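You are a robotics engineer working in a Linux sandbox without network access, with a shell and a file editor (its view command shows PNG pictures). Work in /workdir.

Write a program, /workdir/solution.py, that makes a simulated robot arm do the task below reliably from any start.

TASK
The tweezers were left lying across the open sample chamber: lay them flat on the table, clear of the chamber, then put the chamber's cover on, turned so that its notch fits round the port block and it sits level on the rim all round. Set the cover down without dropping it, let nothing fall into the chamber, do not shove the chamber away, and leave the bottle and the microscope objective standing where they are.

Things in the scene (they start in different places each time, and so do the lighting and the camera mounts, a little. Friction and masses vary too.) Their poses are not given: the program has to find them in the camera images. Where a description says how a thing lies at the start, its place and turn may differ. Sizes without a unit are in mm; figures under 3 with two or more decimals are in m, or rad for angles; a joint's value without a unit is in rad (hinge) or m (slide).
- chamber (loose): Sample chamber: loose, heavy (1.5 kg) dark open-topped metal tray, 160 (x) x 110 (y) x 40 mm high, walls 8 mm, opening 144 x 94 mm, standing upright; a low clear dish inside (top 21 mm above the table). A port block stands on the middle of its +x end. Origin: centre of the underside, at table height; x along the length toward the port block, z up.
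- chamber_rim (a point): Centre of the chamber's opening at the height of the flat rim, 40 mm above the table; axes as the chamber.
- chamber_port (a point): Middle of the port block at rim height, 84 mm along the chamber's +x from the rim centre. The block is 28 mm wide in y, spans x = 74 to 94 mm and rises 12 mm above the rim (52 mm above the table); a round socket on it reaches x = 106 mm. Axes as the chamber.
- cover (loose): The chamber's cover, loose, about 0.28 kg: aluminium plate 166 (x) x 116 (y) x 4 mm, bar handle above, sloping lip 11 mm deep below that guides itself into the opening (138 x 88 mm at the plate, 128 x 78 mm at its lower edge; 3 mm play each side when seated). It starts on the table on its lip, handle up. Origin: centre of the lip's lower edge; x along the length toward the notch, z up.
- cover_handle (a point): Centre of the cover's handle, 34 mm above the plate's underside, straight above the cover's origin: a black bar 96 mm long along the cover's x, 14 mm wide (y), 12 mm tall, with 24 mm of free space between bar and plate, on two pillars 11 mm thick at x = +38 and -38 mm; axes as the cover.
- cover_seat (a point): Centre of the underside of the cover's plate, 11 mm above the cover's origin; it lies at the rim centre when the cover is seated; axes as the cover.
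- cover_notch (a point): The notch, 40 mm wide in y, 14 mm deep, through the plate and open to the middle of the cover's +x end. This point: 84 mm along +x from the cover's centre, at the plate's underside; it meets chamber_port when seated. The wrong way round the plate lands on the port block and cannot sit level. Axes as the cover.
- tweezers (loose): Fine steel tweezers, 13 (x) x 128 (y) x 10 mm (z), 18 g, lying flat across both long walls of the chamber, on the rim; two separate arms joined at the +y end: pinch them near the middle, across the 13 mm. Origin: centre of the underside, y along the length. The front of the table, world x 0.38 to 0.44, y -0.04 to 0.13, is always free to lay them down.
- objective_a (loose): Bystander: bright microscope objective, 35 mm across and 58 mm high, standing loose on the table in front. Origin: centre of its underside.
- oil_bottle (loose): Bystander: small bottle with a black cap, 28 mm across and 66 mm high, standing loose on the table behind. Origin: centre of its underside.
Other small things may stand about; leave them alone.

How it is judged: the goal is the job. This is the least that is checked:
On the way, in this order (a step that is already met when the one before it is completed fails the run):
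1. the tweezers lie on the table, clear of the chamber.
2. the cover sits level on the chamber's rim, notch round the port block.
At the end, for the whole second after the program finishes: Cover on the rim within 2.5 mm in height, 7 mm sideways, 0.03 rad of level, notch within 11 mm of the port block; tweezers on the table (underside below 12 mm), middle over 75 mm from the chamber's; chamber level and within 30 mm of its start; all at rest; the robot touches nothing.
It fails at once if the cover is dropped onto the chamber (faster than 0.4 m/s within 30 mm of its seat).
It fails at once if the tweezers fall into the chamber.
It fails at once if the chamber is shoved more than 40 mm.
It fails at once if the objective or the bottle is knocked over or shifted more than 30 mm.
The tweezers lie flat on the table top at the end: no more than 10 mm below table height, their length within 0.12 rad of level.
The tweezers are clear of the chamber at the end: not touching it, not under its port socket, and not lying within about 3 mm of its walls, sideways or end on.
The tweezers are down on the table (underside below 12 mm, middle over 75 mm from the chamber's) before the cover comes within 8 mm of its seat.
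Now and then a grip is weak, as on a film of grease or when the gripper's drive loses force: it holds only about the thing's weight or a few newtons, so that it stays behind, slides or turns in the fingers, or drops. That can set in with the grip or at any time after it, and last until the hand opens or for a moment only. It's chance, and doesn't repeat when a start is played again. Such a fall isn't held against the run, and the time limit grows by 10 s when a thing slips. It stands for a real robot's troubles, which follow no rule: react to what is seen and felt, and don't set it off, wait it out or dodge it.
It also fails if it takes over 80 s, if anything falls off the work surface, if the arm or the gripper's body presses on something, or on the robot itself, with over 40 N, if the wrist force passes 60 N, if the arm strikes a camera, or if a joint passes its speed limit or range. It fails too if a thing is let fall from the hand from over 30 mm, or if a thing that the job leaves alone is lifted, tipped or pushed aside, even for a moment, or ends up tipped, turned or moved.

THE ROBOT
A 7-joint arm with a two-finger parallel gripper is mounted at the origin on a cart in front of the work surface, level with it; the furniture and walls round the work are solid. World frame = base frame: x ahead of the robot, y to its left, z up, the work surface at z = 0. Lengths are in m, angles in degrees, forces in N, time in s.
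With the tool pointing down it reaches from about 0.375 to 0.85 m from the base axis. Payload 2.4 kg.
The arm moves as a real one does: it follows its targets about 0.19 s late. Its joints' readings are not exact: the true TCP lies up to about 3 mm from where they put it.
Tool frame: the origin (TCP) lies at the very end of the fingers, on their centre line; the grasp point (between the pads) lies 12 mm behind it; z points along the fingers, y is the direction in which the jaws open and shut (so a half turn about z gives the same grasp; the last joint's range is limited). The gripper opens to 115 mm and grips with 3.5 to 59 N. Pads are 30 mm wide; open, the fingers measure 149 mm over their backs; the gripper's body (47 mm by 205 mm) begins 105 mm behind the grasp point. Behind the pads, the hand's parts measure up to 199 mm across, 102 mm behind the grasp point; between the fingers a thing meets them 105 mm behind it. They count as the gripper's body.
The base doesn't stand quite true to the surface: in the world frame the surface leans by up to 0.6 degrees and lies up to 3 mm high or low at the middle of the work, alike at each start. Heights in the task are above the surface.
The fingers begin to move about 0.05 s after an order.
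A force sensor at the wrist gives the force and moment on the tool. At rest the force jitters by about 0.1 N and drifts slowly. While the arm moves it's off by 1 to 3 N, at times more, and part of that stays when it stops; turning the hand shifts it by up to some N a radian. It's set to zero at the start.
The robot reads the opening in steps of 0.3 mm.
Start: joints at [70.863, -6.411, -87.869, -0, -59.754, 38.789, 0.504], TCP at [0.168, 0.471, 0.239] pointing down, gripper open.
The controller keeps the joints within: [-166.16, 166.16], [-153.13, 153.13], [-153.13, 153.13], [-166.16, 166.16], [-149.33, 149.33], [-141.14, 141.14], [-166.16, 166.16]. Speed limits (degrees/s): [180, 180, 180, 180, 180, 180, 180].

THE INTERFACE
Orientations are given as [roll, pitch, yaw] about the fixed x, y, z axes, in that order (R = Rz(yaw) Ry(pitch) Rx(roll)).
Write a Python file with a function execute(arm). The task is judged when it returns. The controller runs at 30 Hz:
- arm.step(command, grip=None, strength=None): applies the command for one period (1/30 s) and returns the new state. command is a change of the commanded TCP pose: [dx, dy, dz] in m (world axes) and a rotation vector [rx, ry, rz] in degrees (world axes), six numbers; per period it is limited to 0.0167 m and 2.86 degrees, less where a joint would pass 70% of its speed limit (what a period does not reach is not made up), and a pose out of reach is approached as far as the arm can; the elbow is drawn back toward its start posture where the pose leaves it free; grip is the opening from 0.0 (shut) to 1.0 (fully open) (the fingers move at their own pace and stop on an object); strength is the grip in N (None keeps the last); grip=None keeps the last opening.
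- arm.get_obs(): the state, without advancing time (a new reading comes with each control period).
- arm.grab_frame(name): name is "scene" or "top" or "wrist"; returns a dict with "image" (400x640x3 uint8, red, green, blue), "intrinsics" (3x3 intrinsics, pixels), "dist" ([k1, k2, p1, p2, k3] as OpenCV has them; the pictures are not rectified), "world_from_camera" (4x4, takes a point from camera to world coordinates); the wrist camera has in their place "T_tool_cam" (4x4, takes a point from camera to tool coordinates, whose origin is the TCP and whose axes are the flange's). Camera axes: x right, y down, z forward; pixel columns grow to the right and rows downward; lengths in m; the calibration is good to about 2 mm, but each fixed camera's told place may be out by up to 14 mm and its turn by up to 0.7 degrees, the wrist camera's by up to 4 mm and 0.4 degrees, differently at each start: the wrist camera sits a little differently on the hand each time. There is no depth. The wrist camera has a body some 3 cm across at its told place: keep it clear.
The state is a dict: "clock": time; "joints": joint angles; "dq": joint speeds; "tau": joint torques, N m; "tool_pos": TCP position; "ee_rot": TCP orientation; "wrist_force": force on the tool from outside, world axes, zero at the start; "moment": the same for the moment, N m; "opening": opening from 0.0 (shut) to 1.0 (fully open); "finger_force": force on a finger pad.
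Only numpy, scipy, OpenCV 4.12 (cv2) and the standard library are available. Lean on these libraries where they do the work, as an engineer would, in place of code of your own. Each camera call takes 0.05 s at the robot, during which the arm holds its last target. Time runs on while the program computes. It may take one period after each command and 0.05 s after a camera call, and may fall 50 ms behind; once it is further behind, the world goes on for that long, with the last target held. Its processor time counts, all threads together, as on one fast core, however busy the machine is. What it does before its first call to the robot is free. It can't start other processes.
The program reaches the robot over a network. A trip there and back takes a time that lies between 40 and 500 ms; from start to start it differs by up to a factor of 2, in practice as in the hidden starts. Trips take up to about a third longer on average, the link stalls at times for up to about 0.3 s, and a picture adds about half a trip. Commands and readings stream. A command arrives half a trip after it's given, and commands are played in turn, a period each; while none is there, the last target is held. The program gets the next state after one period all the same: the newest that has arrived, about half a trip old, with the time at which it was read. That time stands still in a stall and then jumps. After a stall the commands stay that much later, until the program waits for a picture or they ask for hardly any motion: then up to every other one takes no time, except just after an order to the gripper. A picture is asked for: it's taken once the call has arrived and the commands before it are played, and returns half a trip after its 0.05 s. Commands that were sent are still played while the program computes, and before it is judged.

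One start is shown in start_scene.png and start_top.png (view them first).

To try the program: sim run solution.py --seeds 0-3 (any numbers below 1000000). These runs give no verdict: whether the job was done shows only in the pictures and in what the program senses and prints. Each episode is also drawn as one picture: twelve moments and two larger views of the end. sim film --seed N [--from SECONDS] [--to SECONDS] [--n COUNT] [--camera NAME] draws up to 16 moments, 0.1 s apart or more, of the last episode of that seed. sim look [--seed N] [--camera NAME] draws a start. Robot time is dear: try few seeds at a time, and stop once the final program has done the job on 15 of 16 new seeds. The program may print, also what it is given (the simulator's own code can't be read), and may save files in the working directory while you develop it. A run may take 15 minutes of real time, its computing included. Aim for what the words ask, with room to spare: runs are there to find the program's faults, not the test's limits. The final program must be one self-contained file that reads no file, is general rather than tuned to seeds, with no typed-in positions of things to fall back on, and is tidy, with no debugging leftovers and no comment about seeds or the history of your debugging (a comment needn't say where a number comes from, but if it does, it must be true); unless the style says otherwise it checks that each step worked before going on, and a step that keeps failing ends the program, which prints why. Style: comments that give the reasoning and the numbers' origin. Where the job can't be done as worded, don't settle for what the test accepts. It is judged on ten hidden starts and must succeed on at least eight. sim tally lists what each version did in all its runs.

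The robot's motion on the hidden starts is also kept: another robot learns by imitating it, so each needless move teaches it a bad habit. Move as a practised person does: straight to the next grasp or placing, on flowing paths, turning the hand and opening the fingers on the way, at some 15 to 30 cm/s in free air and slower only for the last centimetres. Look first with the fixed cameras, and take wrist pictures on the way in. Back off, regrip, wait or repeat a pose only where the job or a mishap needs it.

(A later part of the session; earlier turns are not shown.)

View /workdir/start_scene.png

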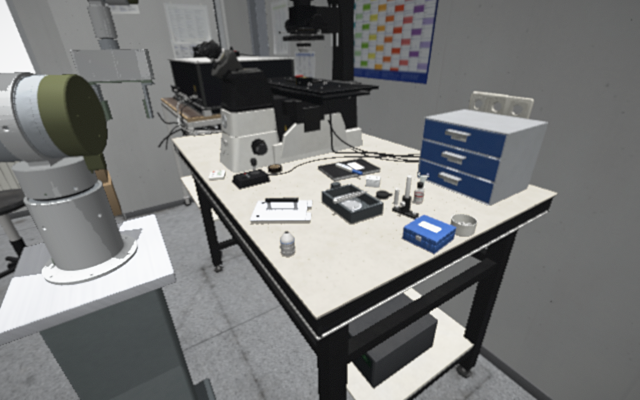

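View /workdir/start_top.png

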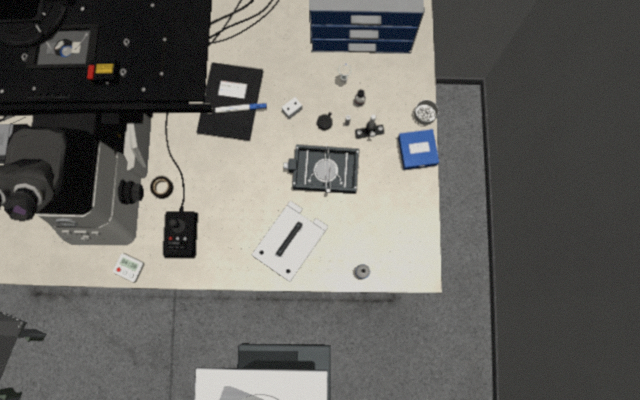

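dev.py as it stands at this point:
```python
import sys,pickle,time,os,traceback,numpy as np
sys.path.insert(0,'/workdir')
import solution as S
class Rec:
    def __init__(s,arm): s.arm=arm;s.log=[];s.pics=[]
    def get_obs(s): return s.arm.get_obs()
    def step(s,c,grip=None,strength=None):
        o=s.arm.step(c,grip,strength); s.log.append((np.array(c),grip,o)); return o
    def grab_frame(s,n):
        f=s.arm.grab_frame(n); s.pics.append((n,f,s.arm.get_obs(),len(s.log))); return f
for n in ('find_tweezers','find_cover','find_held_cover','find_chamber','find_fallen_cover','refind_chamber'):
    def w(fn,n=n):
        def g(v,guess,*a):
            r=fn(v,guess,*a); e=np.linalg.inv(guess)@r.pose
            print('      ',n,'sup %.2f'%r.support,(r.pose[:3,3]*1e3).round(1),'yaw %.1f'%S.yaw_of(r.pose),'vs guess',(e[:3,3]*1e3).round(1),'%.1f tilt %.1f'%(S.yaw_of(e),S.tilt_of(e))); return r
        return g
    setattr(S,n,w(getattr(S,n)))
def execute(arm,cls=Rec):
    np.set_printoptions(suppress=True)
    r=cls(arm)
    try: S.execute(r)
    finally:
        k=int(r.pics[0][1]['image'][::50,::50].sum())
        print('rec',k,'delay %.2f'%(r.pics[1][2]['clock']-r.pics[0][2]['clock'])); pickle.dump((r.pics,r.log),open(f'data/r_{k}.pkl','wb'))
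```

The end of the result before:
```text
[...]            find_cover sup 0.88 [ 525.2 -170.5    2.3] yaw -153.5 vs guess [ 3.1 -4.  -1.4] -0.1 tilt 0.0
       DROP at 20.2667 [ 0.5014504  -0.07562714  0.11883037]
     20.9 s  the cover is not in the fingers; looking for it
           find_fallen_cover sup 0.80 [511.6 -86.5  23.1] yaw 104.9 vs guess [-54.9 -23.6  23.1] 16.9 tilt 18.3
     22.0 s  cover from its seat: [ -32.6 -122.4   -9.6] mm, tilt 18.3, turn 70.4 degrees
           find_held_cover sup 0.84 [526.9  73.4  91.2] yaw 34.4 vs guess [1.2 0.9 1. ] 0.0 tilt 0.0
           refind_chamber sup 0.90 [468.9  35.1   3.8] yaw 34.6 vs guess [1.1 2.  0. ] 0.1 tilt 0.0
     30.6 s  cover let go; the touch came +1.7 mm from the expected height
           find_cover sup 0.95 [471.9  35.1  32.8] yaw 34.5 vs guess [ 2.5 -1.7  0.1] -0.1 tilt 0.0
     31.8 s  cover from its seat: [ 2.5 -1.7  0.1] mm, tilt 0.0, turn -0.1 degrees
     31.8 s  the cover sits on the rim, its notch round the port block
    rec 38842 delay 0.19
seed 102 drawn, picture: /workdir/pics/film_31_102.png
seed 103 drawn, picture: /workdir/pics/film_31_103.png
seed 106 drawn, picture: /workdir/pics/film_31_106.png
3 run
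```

```bash
cd /workdir; cat > t18.py <<'E'
import pickle,numpy as np,cv2,sys
im=np.full((300*3,1900,3),255,np.uint8)
for r,k in enumerate(sys.argv[1:]):
    P,L=pickle.load(open(f'data/r_{k}.pkl','rb'));t=np.array([l[2]['clock'] for l in L]);p=np.array([l[2]['tool_pos'] for l in L]);y=np.unwrap(np.radians([l[2]['ee_rot'][2] for l in L]));g=np.array([l[2]['opening'] for l in L])
    T=np.arange(0,t[-1],.1);pp=np.c_[[np.interp(T,t,a) for a in p.T]].T;v=np.r_[0,np.linalg.norm(np.diff(pp,axis=0),axis=1)*10];w=np.r_[0,abs(np.diff(np.interp(T,t,y)))*10]
    for a,c in((v*800,(0,0,255)),(w*120,(0,160,0)),(pp[:,2]*1000,(255,0,0)),(np.interp(T,t,g)*100,(0,0,0))):
        cv2.polylines(im,[np.c_[T*80,290+300*r-a].astype(np.int32)],False,c,2)
    for s in range(24): cv2.putText(im,str(s),(s*80,300*r+15),0,.5,0)
cv2.imwrite('m.png',im)
E
python3 t18.py 40963 38776 33398; cat solution.py | sed -n '400,900p'
```

View /workdir/m.png

```text
TWEEZERS_SEEN, TWEEZERS_FOUND = 0.5, 0.63


def find_tweezers(view, guess, reach, swing, fallen_by=None):
    """The tweezers in the plane of `guess`, within `reach` (x, y) and `swing` of it.

    Contrast counts only up to 8 %, so one strong line cannot pass for two.
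    After a fall they may lie on their side; `fallen_by` is then the chamber's
    pose, as its rim and rods look much like a blade and must be left out.
    """
    cells = np.round(np.array(reach) / MM).astype(int)
    size = tuple((2 * cells + TWEEZER_ARMS.shape[::-1]).tolist())
    light = np.log(view.channel(1) / np.median(view.rgb[::4, ::4, 1]))
    plain = view.seen.copy()
    if fallen_by is not None:
        for strip in CHAMBER_STRIPS:
            blank(plain, view.project(apply(fallen_by, strip)))
    best = Fit(guess, 0.0)
    for turn in np.arange(-swing, swing + 1, 2):
        plane = guess @ level((0, 0, 7 * MM), turn)     # what shows of them is the upper part
        plan = cv2.blur(view.plan(light, plane, size, MM), (1, 5))
        # Steel may be darker than what lies behind it, but is not as dark as the chamber.
        steel = plan > -0.5
        left, right = plan - np.roll(plan, 2, 1), plan - np.roll(plan, -2, 1)
        line = np.maximum(np.minimum(left, right), -np.maximum(left, right) * steel)
        line = np.clip(line / 0.08, 0, 1)
        # Seen aslant the arms look up to 1 mm off, which still earns most of the credit.
        line = np.maximum(line, 0.7 * cv2.dilate(line, np.ones((1, 3))))
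        line[view.plan(view.seen, plane, size, MM) == 0] = 0.35     # neither for a match nor against it
        cues = [(line, TWEEZER_ARMS)]
        if fallen_by is not None:
            edge = np.clip((np.roll(plan, -1, 1) - np.roll(plan, 1, 1)) / 0.08, -1, 1)
            cues.append((edge * view.plan(plain, plane, size, MM), TWEEZER_BLADE))
        for (cue, template), flip in product(cues, (0, 180)):
            scores = cv2.matchTemplate(cue, template[::-1] if flip else template, cv2.TM_CCORR)
            _, score, _, cell = cv2.minMaxLoc(scores)
            if score > best.support:
                offset = np.r_[(np.array(cell) - cells) * MM, -7 * MM]
                best = Fit(plane @ level(offset, flip), score)
    return best


def bare_table(view, size):
    """Mask of the bench, at GRID, where the top picture shows smooth table colour."""
    plan = np.log(cv2.GaussianBlur(view.plan(view.rgb, BENCH, size, GRID), (0, 0), 0.8))
    odd = plan - np.median(plan.reshape(-1, 3), 0)
    rough = cv2.morphologyEx(plan, cv2.MORPH_GRADIENT, np.ones((3, 3))).max(2)
    return (rough < 0.07) & (np.ptp(odd, axis=2) < 0.1) & (odd[..., 1] > -0.6)


# ------------------------------------------------------------------- motion

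SPEED, ACCELERATION = 0.28, 0.7
# A degree counts as 3.5 mm of path: SPEED is then 80 deg/s, within the 86 allowed.
METRIC = np.array([1, 1, 1, 3.5 * MM, 3.5 * MM, 3.5 * MM])
WRIST_RANGE = 164           # of the last joint, 2 degrees inside its limit

START = (0.168, 0.471, 0.239)   # the first target; the first readings sag 9 mm below it

# The microscope's stage overhangs the bench beyond and left of this corner, at
# the height of the gripper's body. Measured with the fixed cameras and by touch.
STAGE_CORNER = np.array([0.690, 0.085])
STAGE_MARGIN = 10 * MM      # twice what the arm strays from its path
# The hand's outline at that height, tool frame: the body, and the camera beside it.
HAND_SHELL = np.array([*product((-24, 24), np.linspace(-103, 103, 27), (-160, -210)),
                       *product((-16, -8, 0, 8, 16), (-103, 103), (-160, -210)),
                       *product(range(-95, -24, 10), range(-27, 10, 9), (-193,))]) * MM


def axes_of(poses):
    return Rotation.from_euler("xyz", poses[..., 3:], degrees=True).as_matrix()


def from_stage(xy):
    """Horizontal distance of points from the stage; negative beneath it."""
    beyond = xy - STAGE_CORNER
    return np.linalg.norm(np.minimum(beyond, 0), axis=-1) - np.maximum(beyond.min(-1), 0)


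def stage_gap(poses):
    shell = HAND_SHELL @ np.swapaxes(axes_of(poses), -1, -2)
    return from_stage(poses[..., None, :2] + shell[..., :2]).min(-1)


def off_stage(poses, margin):
    """`poses` drawn back toward the robot's right wherever the hand is within `margin`."""
    poses = np.array(poses, ndmin=2)
    near = from_stage(poses[:, :2]) < 0.2
    for _ in range(4 if near.any() else 0):
        poses[near, :2] -= np.outer(np.maximum(0, margin - stage_gap(poses[near])), (1.0, 0.7))
    return poses


def straight_yaw(xy):
    """The yaw of the hand, pointing down at `xy`, with its last joint at zero."""
    return np.degrees(np.arctan2(xy[..., 1], xy[..., 0])) + 180


def overturn(pose):
    """Degrees by which `pose` exceeds the last joint's range. The wrist is 0.37 up the hand."""
    turn = pose[5] - straight_yaw(pose[:3] - 0.37 * axes_of(pose)[:, 2])
    return turn - np.clip(turn, -WRIST_RANGE, WRIST_RANGE)


def within_range(pose):
    return np.r_[pose[:5], pose[5] - overturn(pose)]


def pointing_down(position, yaw):
    return np.r_[position, 180, 0, yaw]


def hand_pose(tool):
    """The matrix `tool` as a hand pose, its yaw unwrapped as the last joint runs."""
    roll, pitch, yaw = Rotation.from_matrix(tool[:3, :3]).as_euler("xyz", degrees=True)
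    straight = straight_yaw(tool[:3, 3])
    return np.r_[tool[:3, 3], roll % 360, pitch, straight + wrap(yaw - straight)]


def raised(pose, height):
    return np.r_[pose[:2], max(height, pose[2]), pose[3:]]


def hovering(pose, height, margin=STAGE_MARGIN):
    """A place over `pose` to look from, outside the 0.375 that the arm cannot reach."""
    xy = pose[:2] * max(1.0, 0.39 / np.hypot(*pose[:2]))
    return within_range(off_stage(np.r_[xy, height, pose[3:]], margin)[0])


def flowing_path(poses, blend):
    """Dense path along `poses`, each corner cut by an arc that starts `blend` before it."""
    corners = np.array(poses) * METRIC
    corners = corners[np.r_[True, np.linalg.norm(np.diff(corners, axis=0), axis=1) > 1e-5]]
    t, pieces = np.linspace(0, 1, 20)[:, None], [corners[:1]]
    for before, corner, after in zip(corners, corners[1:], corners[2:]):
        a, b = (corner + (end - corner) * min(0.5, blend / np.linalg.norm(end - corner))
                for end in (before, after))
        pieces.append((1 - t) ** 2 * a + 2 * t * (1 - t) * corner + t ** 2 * b)
    path = resampled(np.vstack([*pieces, corners[-1:]]))[0] / METRIC
    return off_stage(path, min(2 * STAGE_MARGIN, *stage_gap(path[[0, -1]])))


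def resampled(points):
    """`points` at even steps of at most 1 mm, and the distance along them."""
    travel = np.r_[0, np.linalg.norm(np.diff(points, axis=0), axis=1).cumsum()]
    even = np.linspace(0, travel[-1], int(travel[-1] / MM) + 4)
    return np.column_stack([np.interp(even, travel, axis) for axis in points.T]), even


def timed(path, slow):
    """One pose per period, as fast as allowed; `slow` lists (from, to, speed).

    Negative distances count back from the path's end.
    """
    points, travel = resampled(path * METRIC)
    step = travel[1]
    if step < 1e-6:
        return path[-1:]
    bend = np.linalg.norm(np.diff(points, 2, axis=0), axis=1) / step ** 2
    bend = uniform_filter1d(np.pad(bend, 1), 9)
    limit = np.minimum(SPEED ** 2, 2 * ACCELERATION / np.maximum(bend, 1e-6))
    for start, end, speed in slow:
        along = travel - travel[-1] if start < 0 else travel
        limit = np.minimum(limit, np.where((along >= start) & (along <= end), speed ** 2, np.inf))
    limit[[0, -1]] = 0
    # The square of the speed may change by 2 a per metre, forwards and backwards.
    ramp = 2 * ACCELERATION * travel
    limit = np.minimum.accumulate(limit - ramp) + ramp
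    limit = np.minimum.accumulate((limit + ramp)[::-1])[::-1] - ramp
    speed = np.sqrt(np.maximum(limit, 0))
    clock = np.r_[0, (2 * step / (speed[1:] + speed[:-1])).cumsum()]
    ticks = np.arange(0, clock[-1] + 3 * PERIOD, PERIOD)
    poses = np.column_stack([np.interp(ticks, clock, axis) for axis in points.T])
    return uniform_filter1d(poses, 5, axis=0, mode="nearest") / METRIC     # softens the jerk


class Hand:
    """The arm, gripper and wrist camera, driven by absolute poses."""

    def __init__(self, arm):
        self.arm = arm
        self.state = arm.get_obs()
        self.pose = pointing_down(START, hand_pose(self.tool)[5])
        self.forces = [self.state["wrist_force"][2]]
        self.mount = self.delay = None

    @property
    def tool(self):
        return frame(self.state["tool_pos"], self.state["ee_rot"])

    @property
    def gap(self):
        return self.state["opening"] * FULL_OPENING

    def empty(self):
        """Both things are 10 mm or more across, so 5 mm means nothing is held."""
        return self.gap < 5 * MM

    def still(self):
        return abs(self.state["dq"]).max() < 1.5

    def step(self, pose, gap=None, strength=None):
        now, then = (Rotation.from_euler("xyz", p[3:], degrees=True) for p in (self.pose, pose))
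        command = np.r_[pose[:3] - self.pose[:3], (then * now.inv()).as_rotvec(degrees=True)]
        self.state = self.arm.step(command, None if gap is None else gap / FULL_OPENING, strength)
        self.pose = np.array(pose)
        self.forces.append(self.state["wrist_force"][2])

    def hold(self, seconds, until=lambda: False):
        for _ in range(round(seconds / PERIOD)):
            if until():
                return
            self.step(self.pose)

    def glide(self, poses, gap=None, blend=0.03, slow=(), stop=lambda: False):
        """Move through `poses` without halting; False if `stop` cut the move short."""
        for pose in timed(flowing_path([self.pose, *poses], blend), slow):
            # The fingers only spread once they are above everything on the table.
            if gap is not None and (gap < self.gap or self.state["tool_pos"][2] > 0.07):
                self.step(pose, gap)
                gap = None
            else:
                self.step(pose)
            if stop():
                return False
        if gap is not None:
            self.step(self.pose, gap)
        return True

    def calibrate(self):
        """Correct the camera's told mount (4 mm out) on the open fingers' green pads."""
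        asked = self.arm.get_obs()["clock"]
        shot = self.arm.grab_frame("wrist")
        self.delay = self.arm.get_obs()["clock"] - asked    # a generous round trip
        view = View(shot, shot["T_tool_cam"])
        red, green, blue = cv2.split(view.rgb)
        greenness = cv2.GaussianBlur((2 * green / (red + blue)) ** 2, (0, 0), 0.8)
        fit = fit_outline(view, greenness, OPEN_PADS, np.eye(4), FREE, (9, 4, 2.5))
        if fit.support < TRUSTED:
            raise Failure("the wrist camera does not show the finger pads")
        self.mount = np.linalg.inv(fit.pose) @ shot["T_tool_cam"]

    def look(self):
        """A wrist picture. The arm trails its target by 0.19 s, so let it arrive first."""
        self.hold(0.2)
        self.hold(0.2, until=self.still)
        shot = self.arm.grab_frame("wrist")
        self.state = self.arm.get_obs()
        tool = self.tool
        # Commands are relative and may have been cut short; the reading then knows better.
        if np.linalg.norm((hand_pose(tool) - self.pose) * METRIC) > 6 * MM and self.still():
            self.pose = hand_pose(tool)
        return View(shot, tool @ self.mount, [apply(tool, part) for part in hand_parts(self.gap)])

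    def grasp(self, pose, above, gap, strength):
        """Come straight down on `pose` from the height `above` and shut the fingers."""
        rest = np.median(self.forces[-5:])

        def blocked():      # 10 N is well above the sensor's error in motion
            return self.forces[-1] - rest > 10

        if self.glide([raised(pose, above), pose], gap, slow=[(-0.015, 0, 0.06)], stop=blocked):
            # The fingers take 0.2 s to arrive, so they may start 3 mm before the arm has.
            self.hold(0.5, until=lambda: blocked() or self.state["tool_pos"][2] < pose[2] + 3 * MM)
        if blocked():
            self.step(raised(self.pose, self.state["tool_pos"][2] + 3 * MM))
            return False
        self.shut(strength)
        if not self.empty() and self.state["finger_force"] < strength / 2:
            # The pads feel far less than was ordered: take a fresh grip before lifting.
            self.step(self.pose, gap)
            self.hold(0.5 + self.delay, until=lambda: self.gap > 20 * MM)
            self.shut(strength)
        return not self.empty() and self.gap < 20 * MM

    def shut(self, strength):
        """Shut the fingers until they meet something, or each other."""
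        self.step(self.pose, 0.0, strength)
        self.hold(1.0 + self.delay, until=lambda: self.empty() or (
            self.gap < 16 * MM and self.state["finger_force"] > 1))
        self.hold(0.2, until=lambda: self.state["finger_force"] > 0.7 * strength)

    def set_down(self, poses, doubt, slow=()):
        """Carry along `poses` and feel for the surface within `doubt` of the last one.

        Returns how far above that pose it was felt, or None. The creep is slower
        the later the readings come, so that the target runs little past the touch.
        """
        goal, rest = poses[-1], np.median(self.forces[-12:])

        def touching():
            nonlocal rest
            offset = self.state["tool_pos"] - goal[:3]
            if np.hypot(*offset[:2]) > 0.03 or offset[2] > 0.04:
                rest = np.median(self.forces[-12:])     # the sensor's offset drifts in motion
                return False
            # Higher up, a thing may brush something and still slide into place.
            return self.forces[-1] - rest > (3.5 if offset[2] < doubt + 2 * MM else 10)

        def stop():
            return self.empty() or touching()

        beyond = doubt + 2 * MM
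        creep = np.clip(2.5 * MM / self.delay, 0.005, 0.014)
        # A fast descent bows the arm's path by 4 mm, hence the slow last 25 mm.
        if self.glide([*poses[:-1], goal - (0, 0, beyond, 0, 0, 0)], stop=stop,
                      slow=[*slow, (-beyond - 0.025, 0, 0.06), (-beyond - doubt, 0, creep)]):
            self.hold(0.3 + self.delay, until=stop)
        if self.empty() or not touching():
            return None
        # Take the overshoot back, or the fingers would lunge when they open.
        touch = self.state["tool_pos"][2]
        self.step(np.r_[self.pose[:2], touch + 1.5 * MM, self.pose[3:]])
        self.hold(0.07)
        return touch - goal[2]

    def release(self, gap):
        self.step(self.pose, gap)
        self.hold(0.2)


# ------------------------------------------------------------------ the job

LOOK_HEIGHT = 0.12          # the whole chamber shows between the open fingers
CLEAR_HEIGHT = 0.09         # a carried thing's underside; the bottle stands 0.066
LIFT_OFF = [(0, 0.012, 0.06)]   # gently, until the thing is off its support

# A hold is the tool's pose in the thing's frame, with a cost in degrees of
# turning. The plain hold is free; the others shift the hand along the thing or
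# lean it, to keep the gripper's body from the microscope's stage.
Hold = namedtuple("Hold", "pose cost")
TWEEZER_GRIP = 2.5 * MM     # fingertips above their underside, so that they touch down first
TWEEZER_HOLDS = [
    Hold(frame((0, shift * MM, 5 * MM), (0, lean, 0)) @ frame(angles=(180, 0, turn))
         @ frame((0, 0, 5 * MM - TWEEZER_GRIP)), 3 * abs(shift) + 15 * abs(lean))
    for shift, lean, turn in product((0, -12, 12, -24, 24, -36, 36), (0, -5, 5, -10, 10, -15, 15), (90, -90))]
# Fingertips 21 mm below the bar's centre: 9 mm off the plate, with room for the bar to slide.
COVER_HOLDS = [
    Hold(frame((side * shift * MM, 0, BAR), (0, side * lean, 0)) @ frame(angles=(180, 0, turn))
         @ frame((0, 0, 21 * MM)), 3 * shift + 15 * lean)
    for (shift, lean), side, turn in product(
        ((0, 0), (10, 0), (18, 0), (18, 6), (18, 12), (18, 18), (18, 24)), (1, -1), (0, 180))]


def choose_hold(holds, present_yaw, pick, *later):
    """The hold that needs the least turning to `pick` and on to the `later` poses.

    Where the wrist's range allows none, the pick is the part that gives: the
    shutting jaws then turn the thing by the few degrees that are missing.
    """
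    best, least = None, np.inf
    for hold in sorted(holds, key=lambda hold: hold.cost):
        if hold.cost > least:
            break
        poses = np.array([hand_pose(thing @ hold.pose) for thing in (pick, *later)])
        excess = abs(np.array([overturn(pose) for pose in poses]))
        gaps = stage_gap(poses)
        cost = (hold.cost + abs(np.diff(np.r_[present_yaw, poses[:, 5]])).sum()
                + 100 * excess[0] + 100 * np.maximum(0, STAGE_MARGIN - gaps).sum() / MM)
        if cost < least and gaps.min() > 0 and not excess[1:].any():
            best, least = hold.pose, cost
    if best is None:
        raise Failure("no grip keeps the hand clear of the microscope's stage")
    return best


def outside(pose, x_range, y_range, points):
    """Horizontal distance of `points` from a rectangle (mm) in the frame `pose`."""
    local = apply(np.linalg.inv(pose), points)[..., :2]
    low, high = np.array([x_range, y_range]).T * MM
    return np.linalg.norm(local - np.clip(local, low, high), axis=-1)


def describe(touch):
    if touch is None:
        return "no touch was felt"
    return f"the touch came {touch / MM:+.1f} mm from the expected height"


class Job:
    def __init__(self, arm):
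        self.hand = Hand(arm)
        shot = arm.grab_frame("top")
        self.top = View(shot, shot["world_from_camera"])
        self.hand.calibrate()
        self.chamber = port_first(self.top, survey(self.top, CHAMBER, "chamber"))
        self.cover = survey(self.top, COVER, "cover")
        self.top_error = np.zeros(3)
        self.misses = 0         # grasps in a row that shut on nothing

    def say(self, text):
        print(f"{self.hand.state['clock']:5.1f} s  {text}")

    # What is known of the scene

    def from_chamber(self, points):
        return np.minimum(outside(self.chamber, (-80, 80), (-55, 55), points),
                          outside(self.chamber, (74, 106), (-14, 14), points))

    def from_cover(self, points):
        return outside(self.cover, (-83, 83), (-58, 58), points)

    def ground(self, points):
        """Height of whatever lies under each point: dish, floor, port, rim, bar, plate, table."""
        return self.chamber[2, 3] + MM * np.select(
            [outside(self.chamber, (0, 0), (0, 0), points) < 29 * MM,
             outside(self.chamber, (-72, 72), (-47, 47), points) == 0,
             outside(self.chamber, (74, 106), (-14, 14), points) == 0,
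             self.from_chamber(points) == 0,
             outside(self.cover, (-48, 48), (-7, 7), points) == 0,
             self.from_cover(points) == 0], [21, 8, 52, 40, 51, 15])

    def at_rest(self, tweezers):
        """How the tweezers lie at this place and yaw: the lowest line over their supports."""
        along = np.linspace(-0.064, 0.064, 65)
        flat = level(tweezers[:3, 3], yaw_of(tweezers))
        heights = self.ground(apply(flat, np.outer(along, (0, 1, 0))))
        slopes = np.radians(np.arange(-30, 31))
        middles = (heights - np.outer(np.tan(slopes), along)).max(1)
        best = np.argmin(middles + 1e-4 * abs(slopes))      # of equals, the most level
        return frame((*flat[:2, 3], middles[best]), (np.degrees(slopes[best]), 0, yaw_of(flat)))

    def laid_clear(self, tweezers):
        """On the table, with over 5 mm between them and the chamber, and off the cover."""
        middle = apply(tweezers, np.outer(np.linspace(-0.064, 0.064, 17), (0, 1, 0)))
        return self.from_chamber(middle).min() > 12 * MM and self.from_cover(middle).min() > 0

    def free_spot(self, here):
        """Where to lay the tweezers: bare table, little out of the way to the cover.

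        The chamber or the cover can stand on the strip along the table's front,
        so the spot is chosen from the top picture.
        """
        cells = np.round(np.array(BENCH_HALF) / GRID).astype(int) + 30
        x, y = np.meshgrid(*(np.arange(-n, n + 1) * GRID for n in cells))
        points = apply(BENCH, np.dstack([x, y, 0 * x])) + self.top_error
        bare = bare_table(self.top, x.shape[::-1]).astype(np.uint8)
        room = np.minimum.reduce([cv2.distanceTransform(bare, cv2.DIST_L2, 5) * GRID,
                                  self.from_chamber(points) - 0.01, self.from_cover(points)])
        xy = points[..., :2]
        usable = ((abs(x) < BENCH_HALF[0]) & (abs(y) < BENCH_HALF[1])
                  & (np.linalg.norm(xy, axis=2) > 0.395)
                  & (from_stage(xy) > 0.13))
        out = np.linalg.norm(xy - here[:2], axis=2)
        on = np.linalg.norm(xy - self.cover[:2, 3], axis=2)
        options = []
        for yaw in here[5] + np.arange(-90, 91, 15):
            footprint = np.zeros((57, 57), np.uint8)
            for size in ((130, 14), (30, 64)):      # the tweezers; the opened fingers' backs
                corners = cv2.boxPoints(((28, 28), tuple(np.array(size) * MM / GRID), yaw))
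                cv2.fillConvexPoly(footprint, corners.round().astype(np.int32), 1)
            margin = cv2.erode(room.astype(np.float32), footprint)
            turns = np.array([yaw - here[5], wrap(2 * (yaw_of(self.cover) - yaw)) / 2]) * METRIC[5]
            # The carry counts most; a margin under 30 mm is worth a long detour.
            cost = (1.5 * np.hypot(out, turns[0]) + np.hypot(on, turns[1])
                    + 20 * np.maximum(0, 0.03 - margin))
            cost[~usable | (margin < 0.008) | (abs(yaw - straight_yaw(xy)) > WRIST_RANGE)] = np.inf
            best = np.unravel_index(cost.argmin(), cost.shape)
            options.append((cost[best], pointing_down((*xy[best], self.chamber[2, 3]), yaw)))
        cost, spot = min(options, key=lambda option: option[0])
        if np.isinf(cost):
            raise Failure("no free place on the table for the tweezers")
        return spot

    # The tweezers

    def approach_chamber(self):
        """Go over the chamber, jaws along its length, and measure it."""
        hand, seen = self.hand, self.chamber
        # The tweezers lie about across its middle, and the top camera may be 30 mm out.
        tweezers = level(seen[:3, 3] - (0.01, 0.01, 0), yaw_of(seen))
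        grip = hand_pose(seen @ choose_hold(TWEEZER_HOLDS, hand.pose[5], tweezers))
        hover = hovering(pointing_down(grip[:3], grip[5]), LOOK_HEIGHT, STAGE_MARGIN + 0.03)
        # Swing round the base at the start's radius, wide of the microscope.
        via = (hand.pose + hover) / 2
        via[:3] = 0.40, 0.185, 0.19
        legs = np.linalg.norm([via[:2] - hand.pose[:2], hover[:2] - via[:2]], axis=1)
        via[5] = np.average((hover[5], hand.pose[5]), weights=legs)     # turn evenly all the way
        hand.glide([via, hover], blend=0.3)
        for _ in range(ATTEMPTS):
            view = hand.look()
            fit = find_chamber(view, seen)
            if fit.support > TRUSTED:
                break
        else:
            raise Failure("the wrist camera does not show the chamber")
        self.chamber = fit.pose
        self.top_error = fit.pose[:3, 3] - seen[:3, 3]
        self.cover = level(self.top_error) @ self.cover
        self.say(f"chamber found, outline {fit.support:.0%}")
        return view

    def search_tweezers(self, xy):
        """Look down on `xy` and find the tweezers at any turn, on whatever holds them."""
        hand = self.hand
        # If they do not show, they may lie hidden behind the fingers: look from either side.
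        for shift in (0.03, 0.10, -0.05):
            eye = pointing_down(apply(level((*xy, 0), hand.pose[5]), (shift, 0, 0)), hand.pose[5])
            hand.glide([raised(hand.pose, CLEAR_HEIGHT), hovering(eye, LOOK_HEIGHT)], FULL_OPENING)
            view = hand.look()
            fit = find_tweezers(view, level((*xy, 0.02)), (0.12, 0.12), 90, self.chamber)
```

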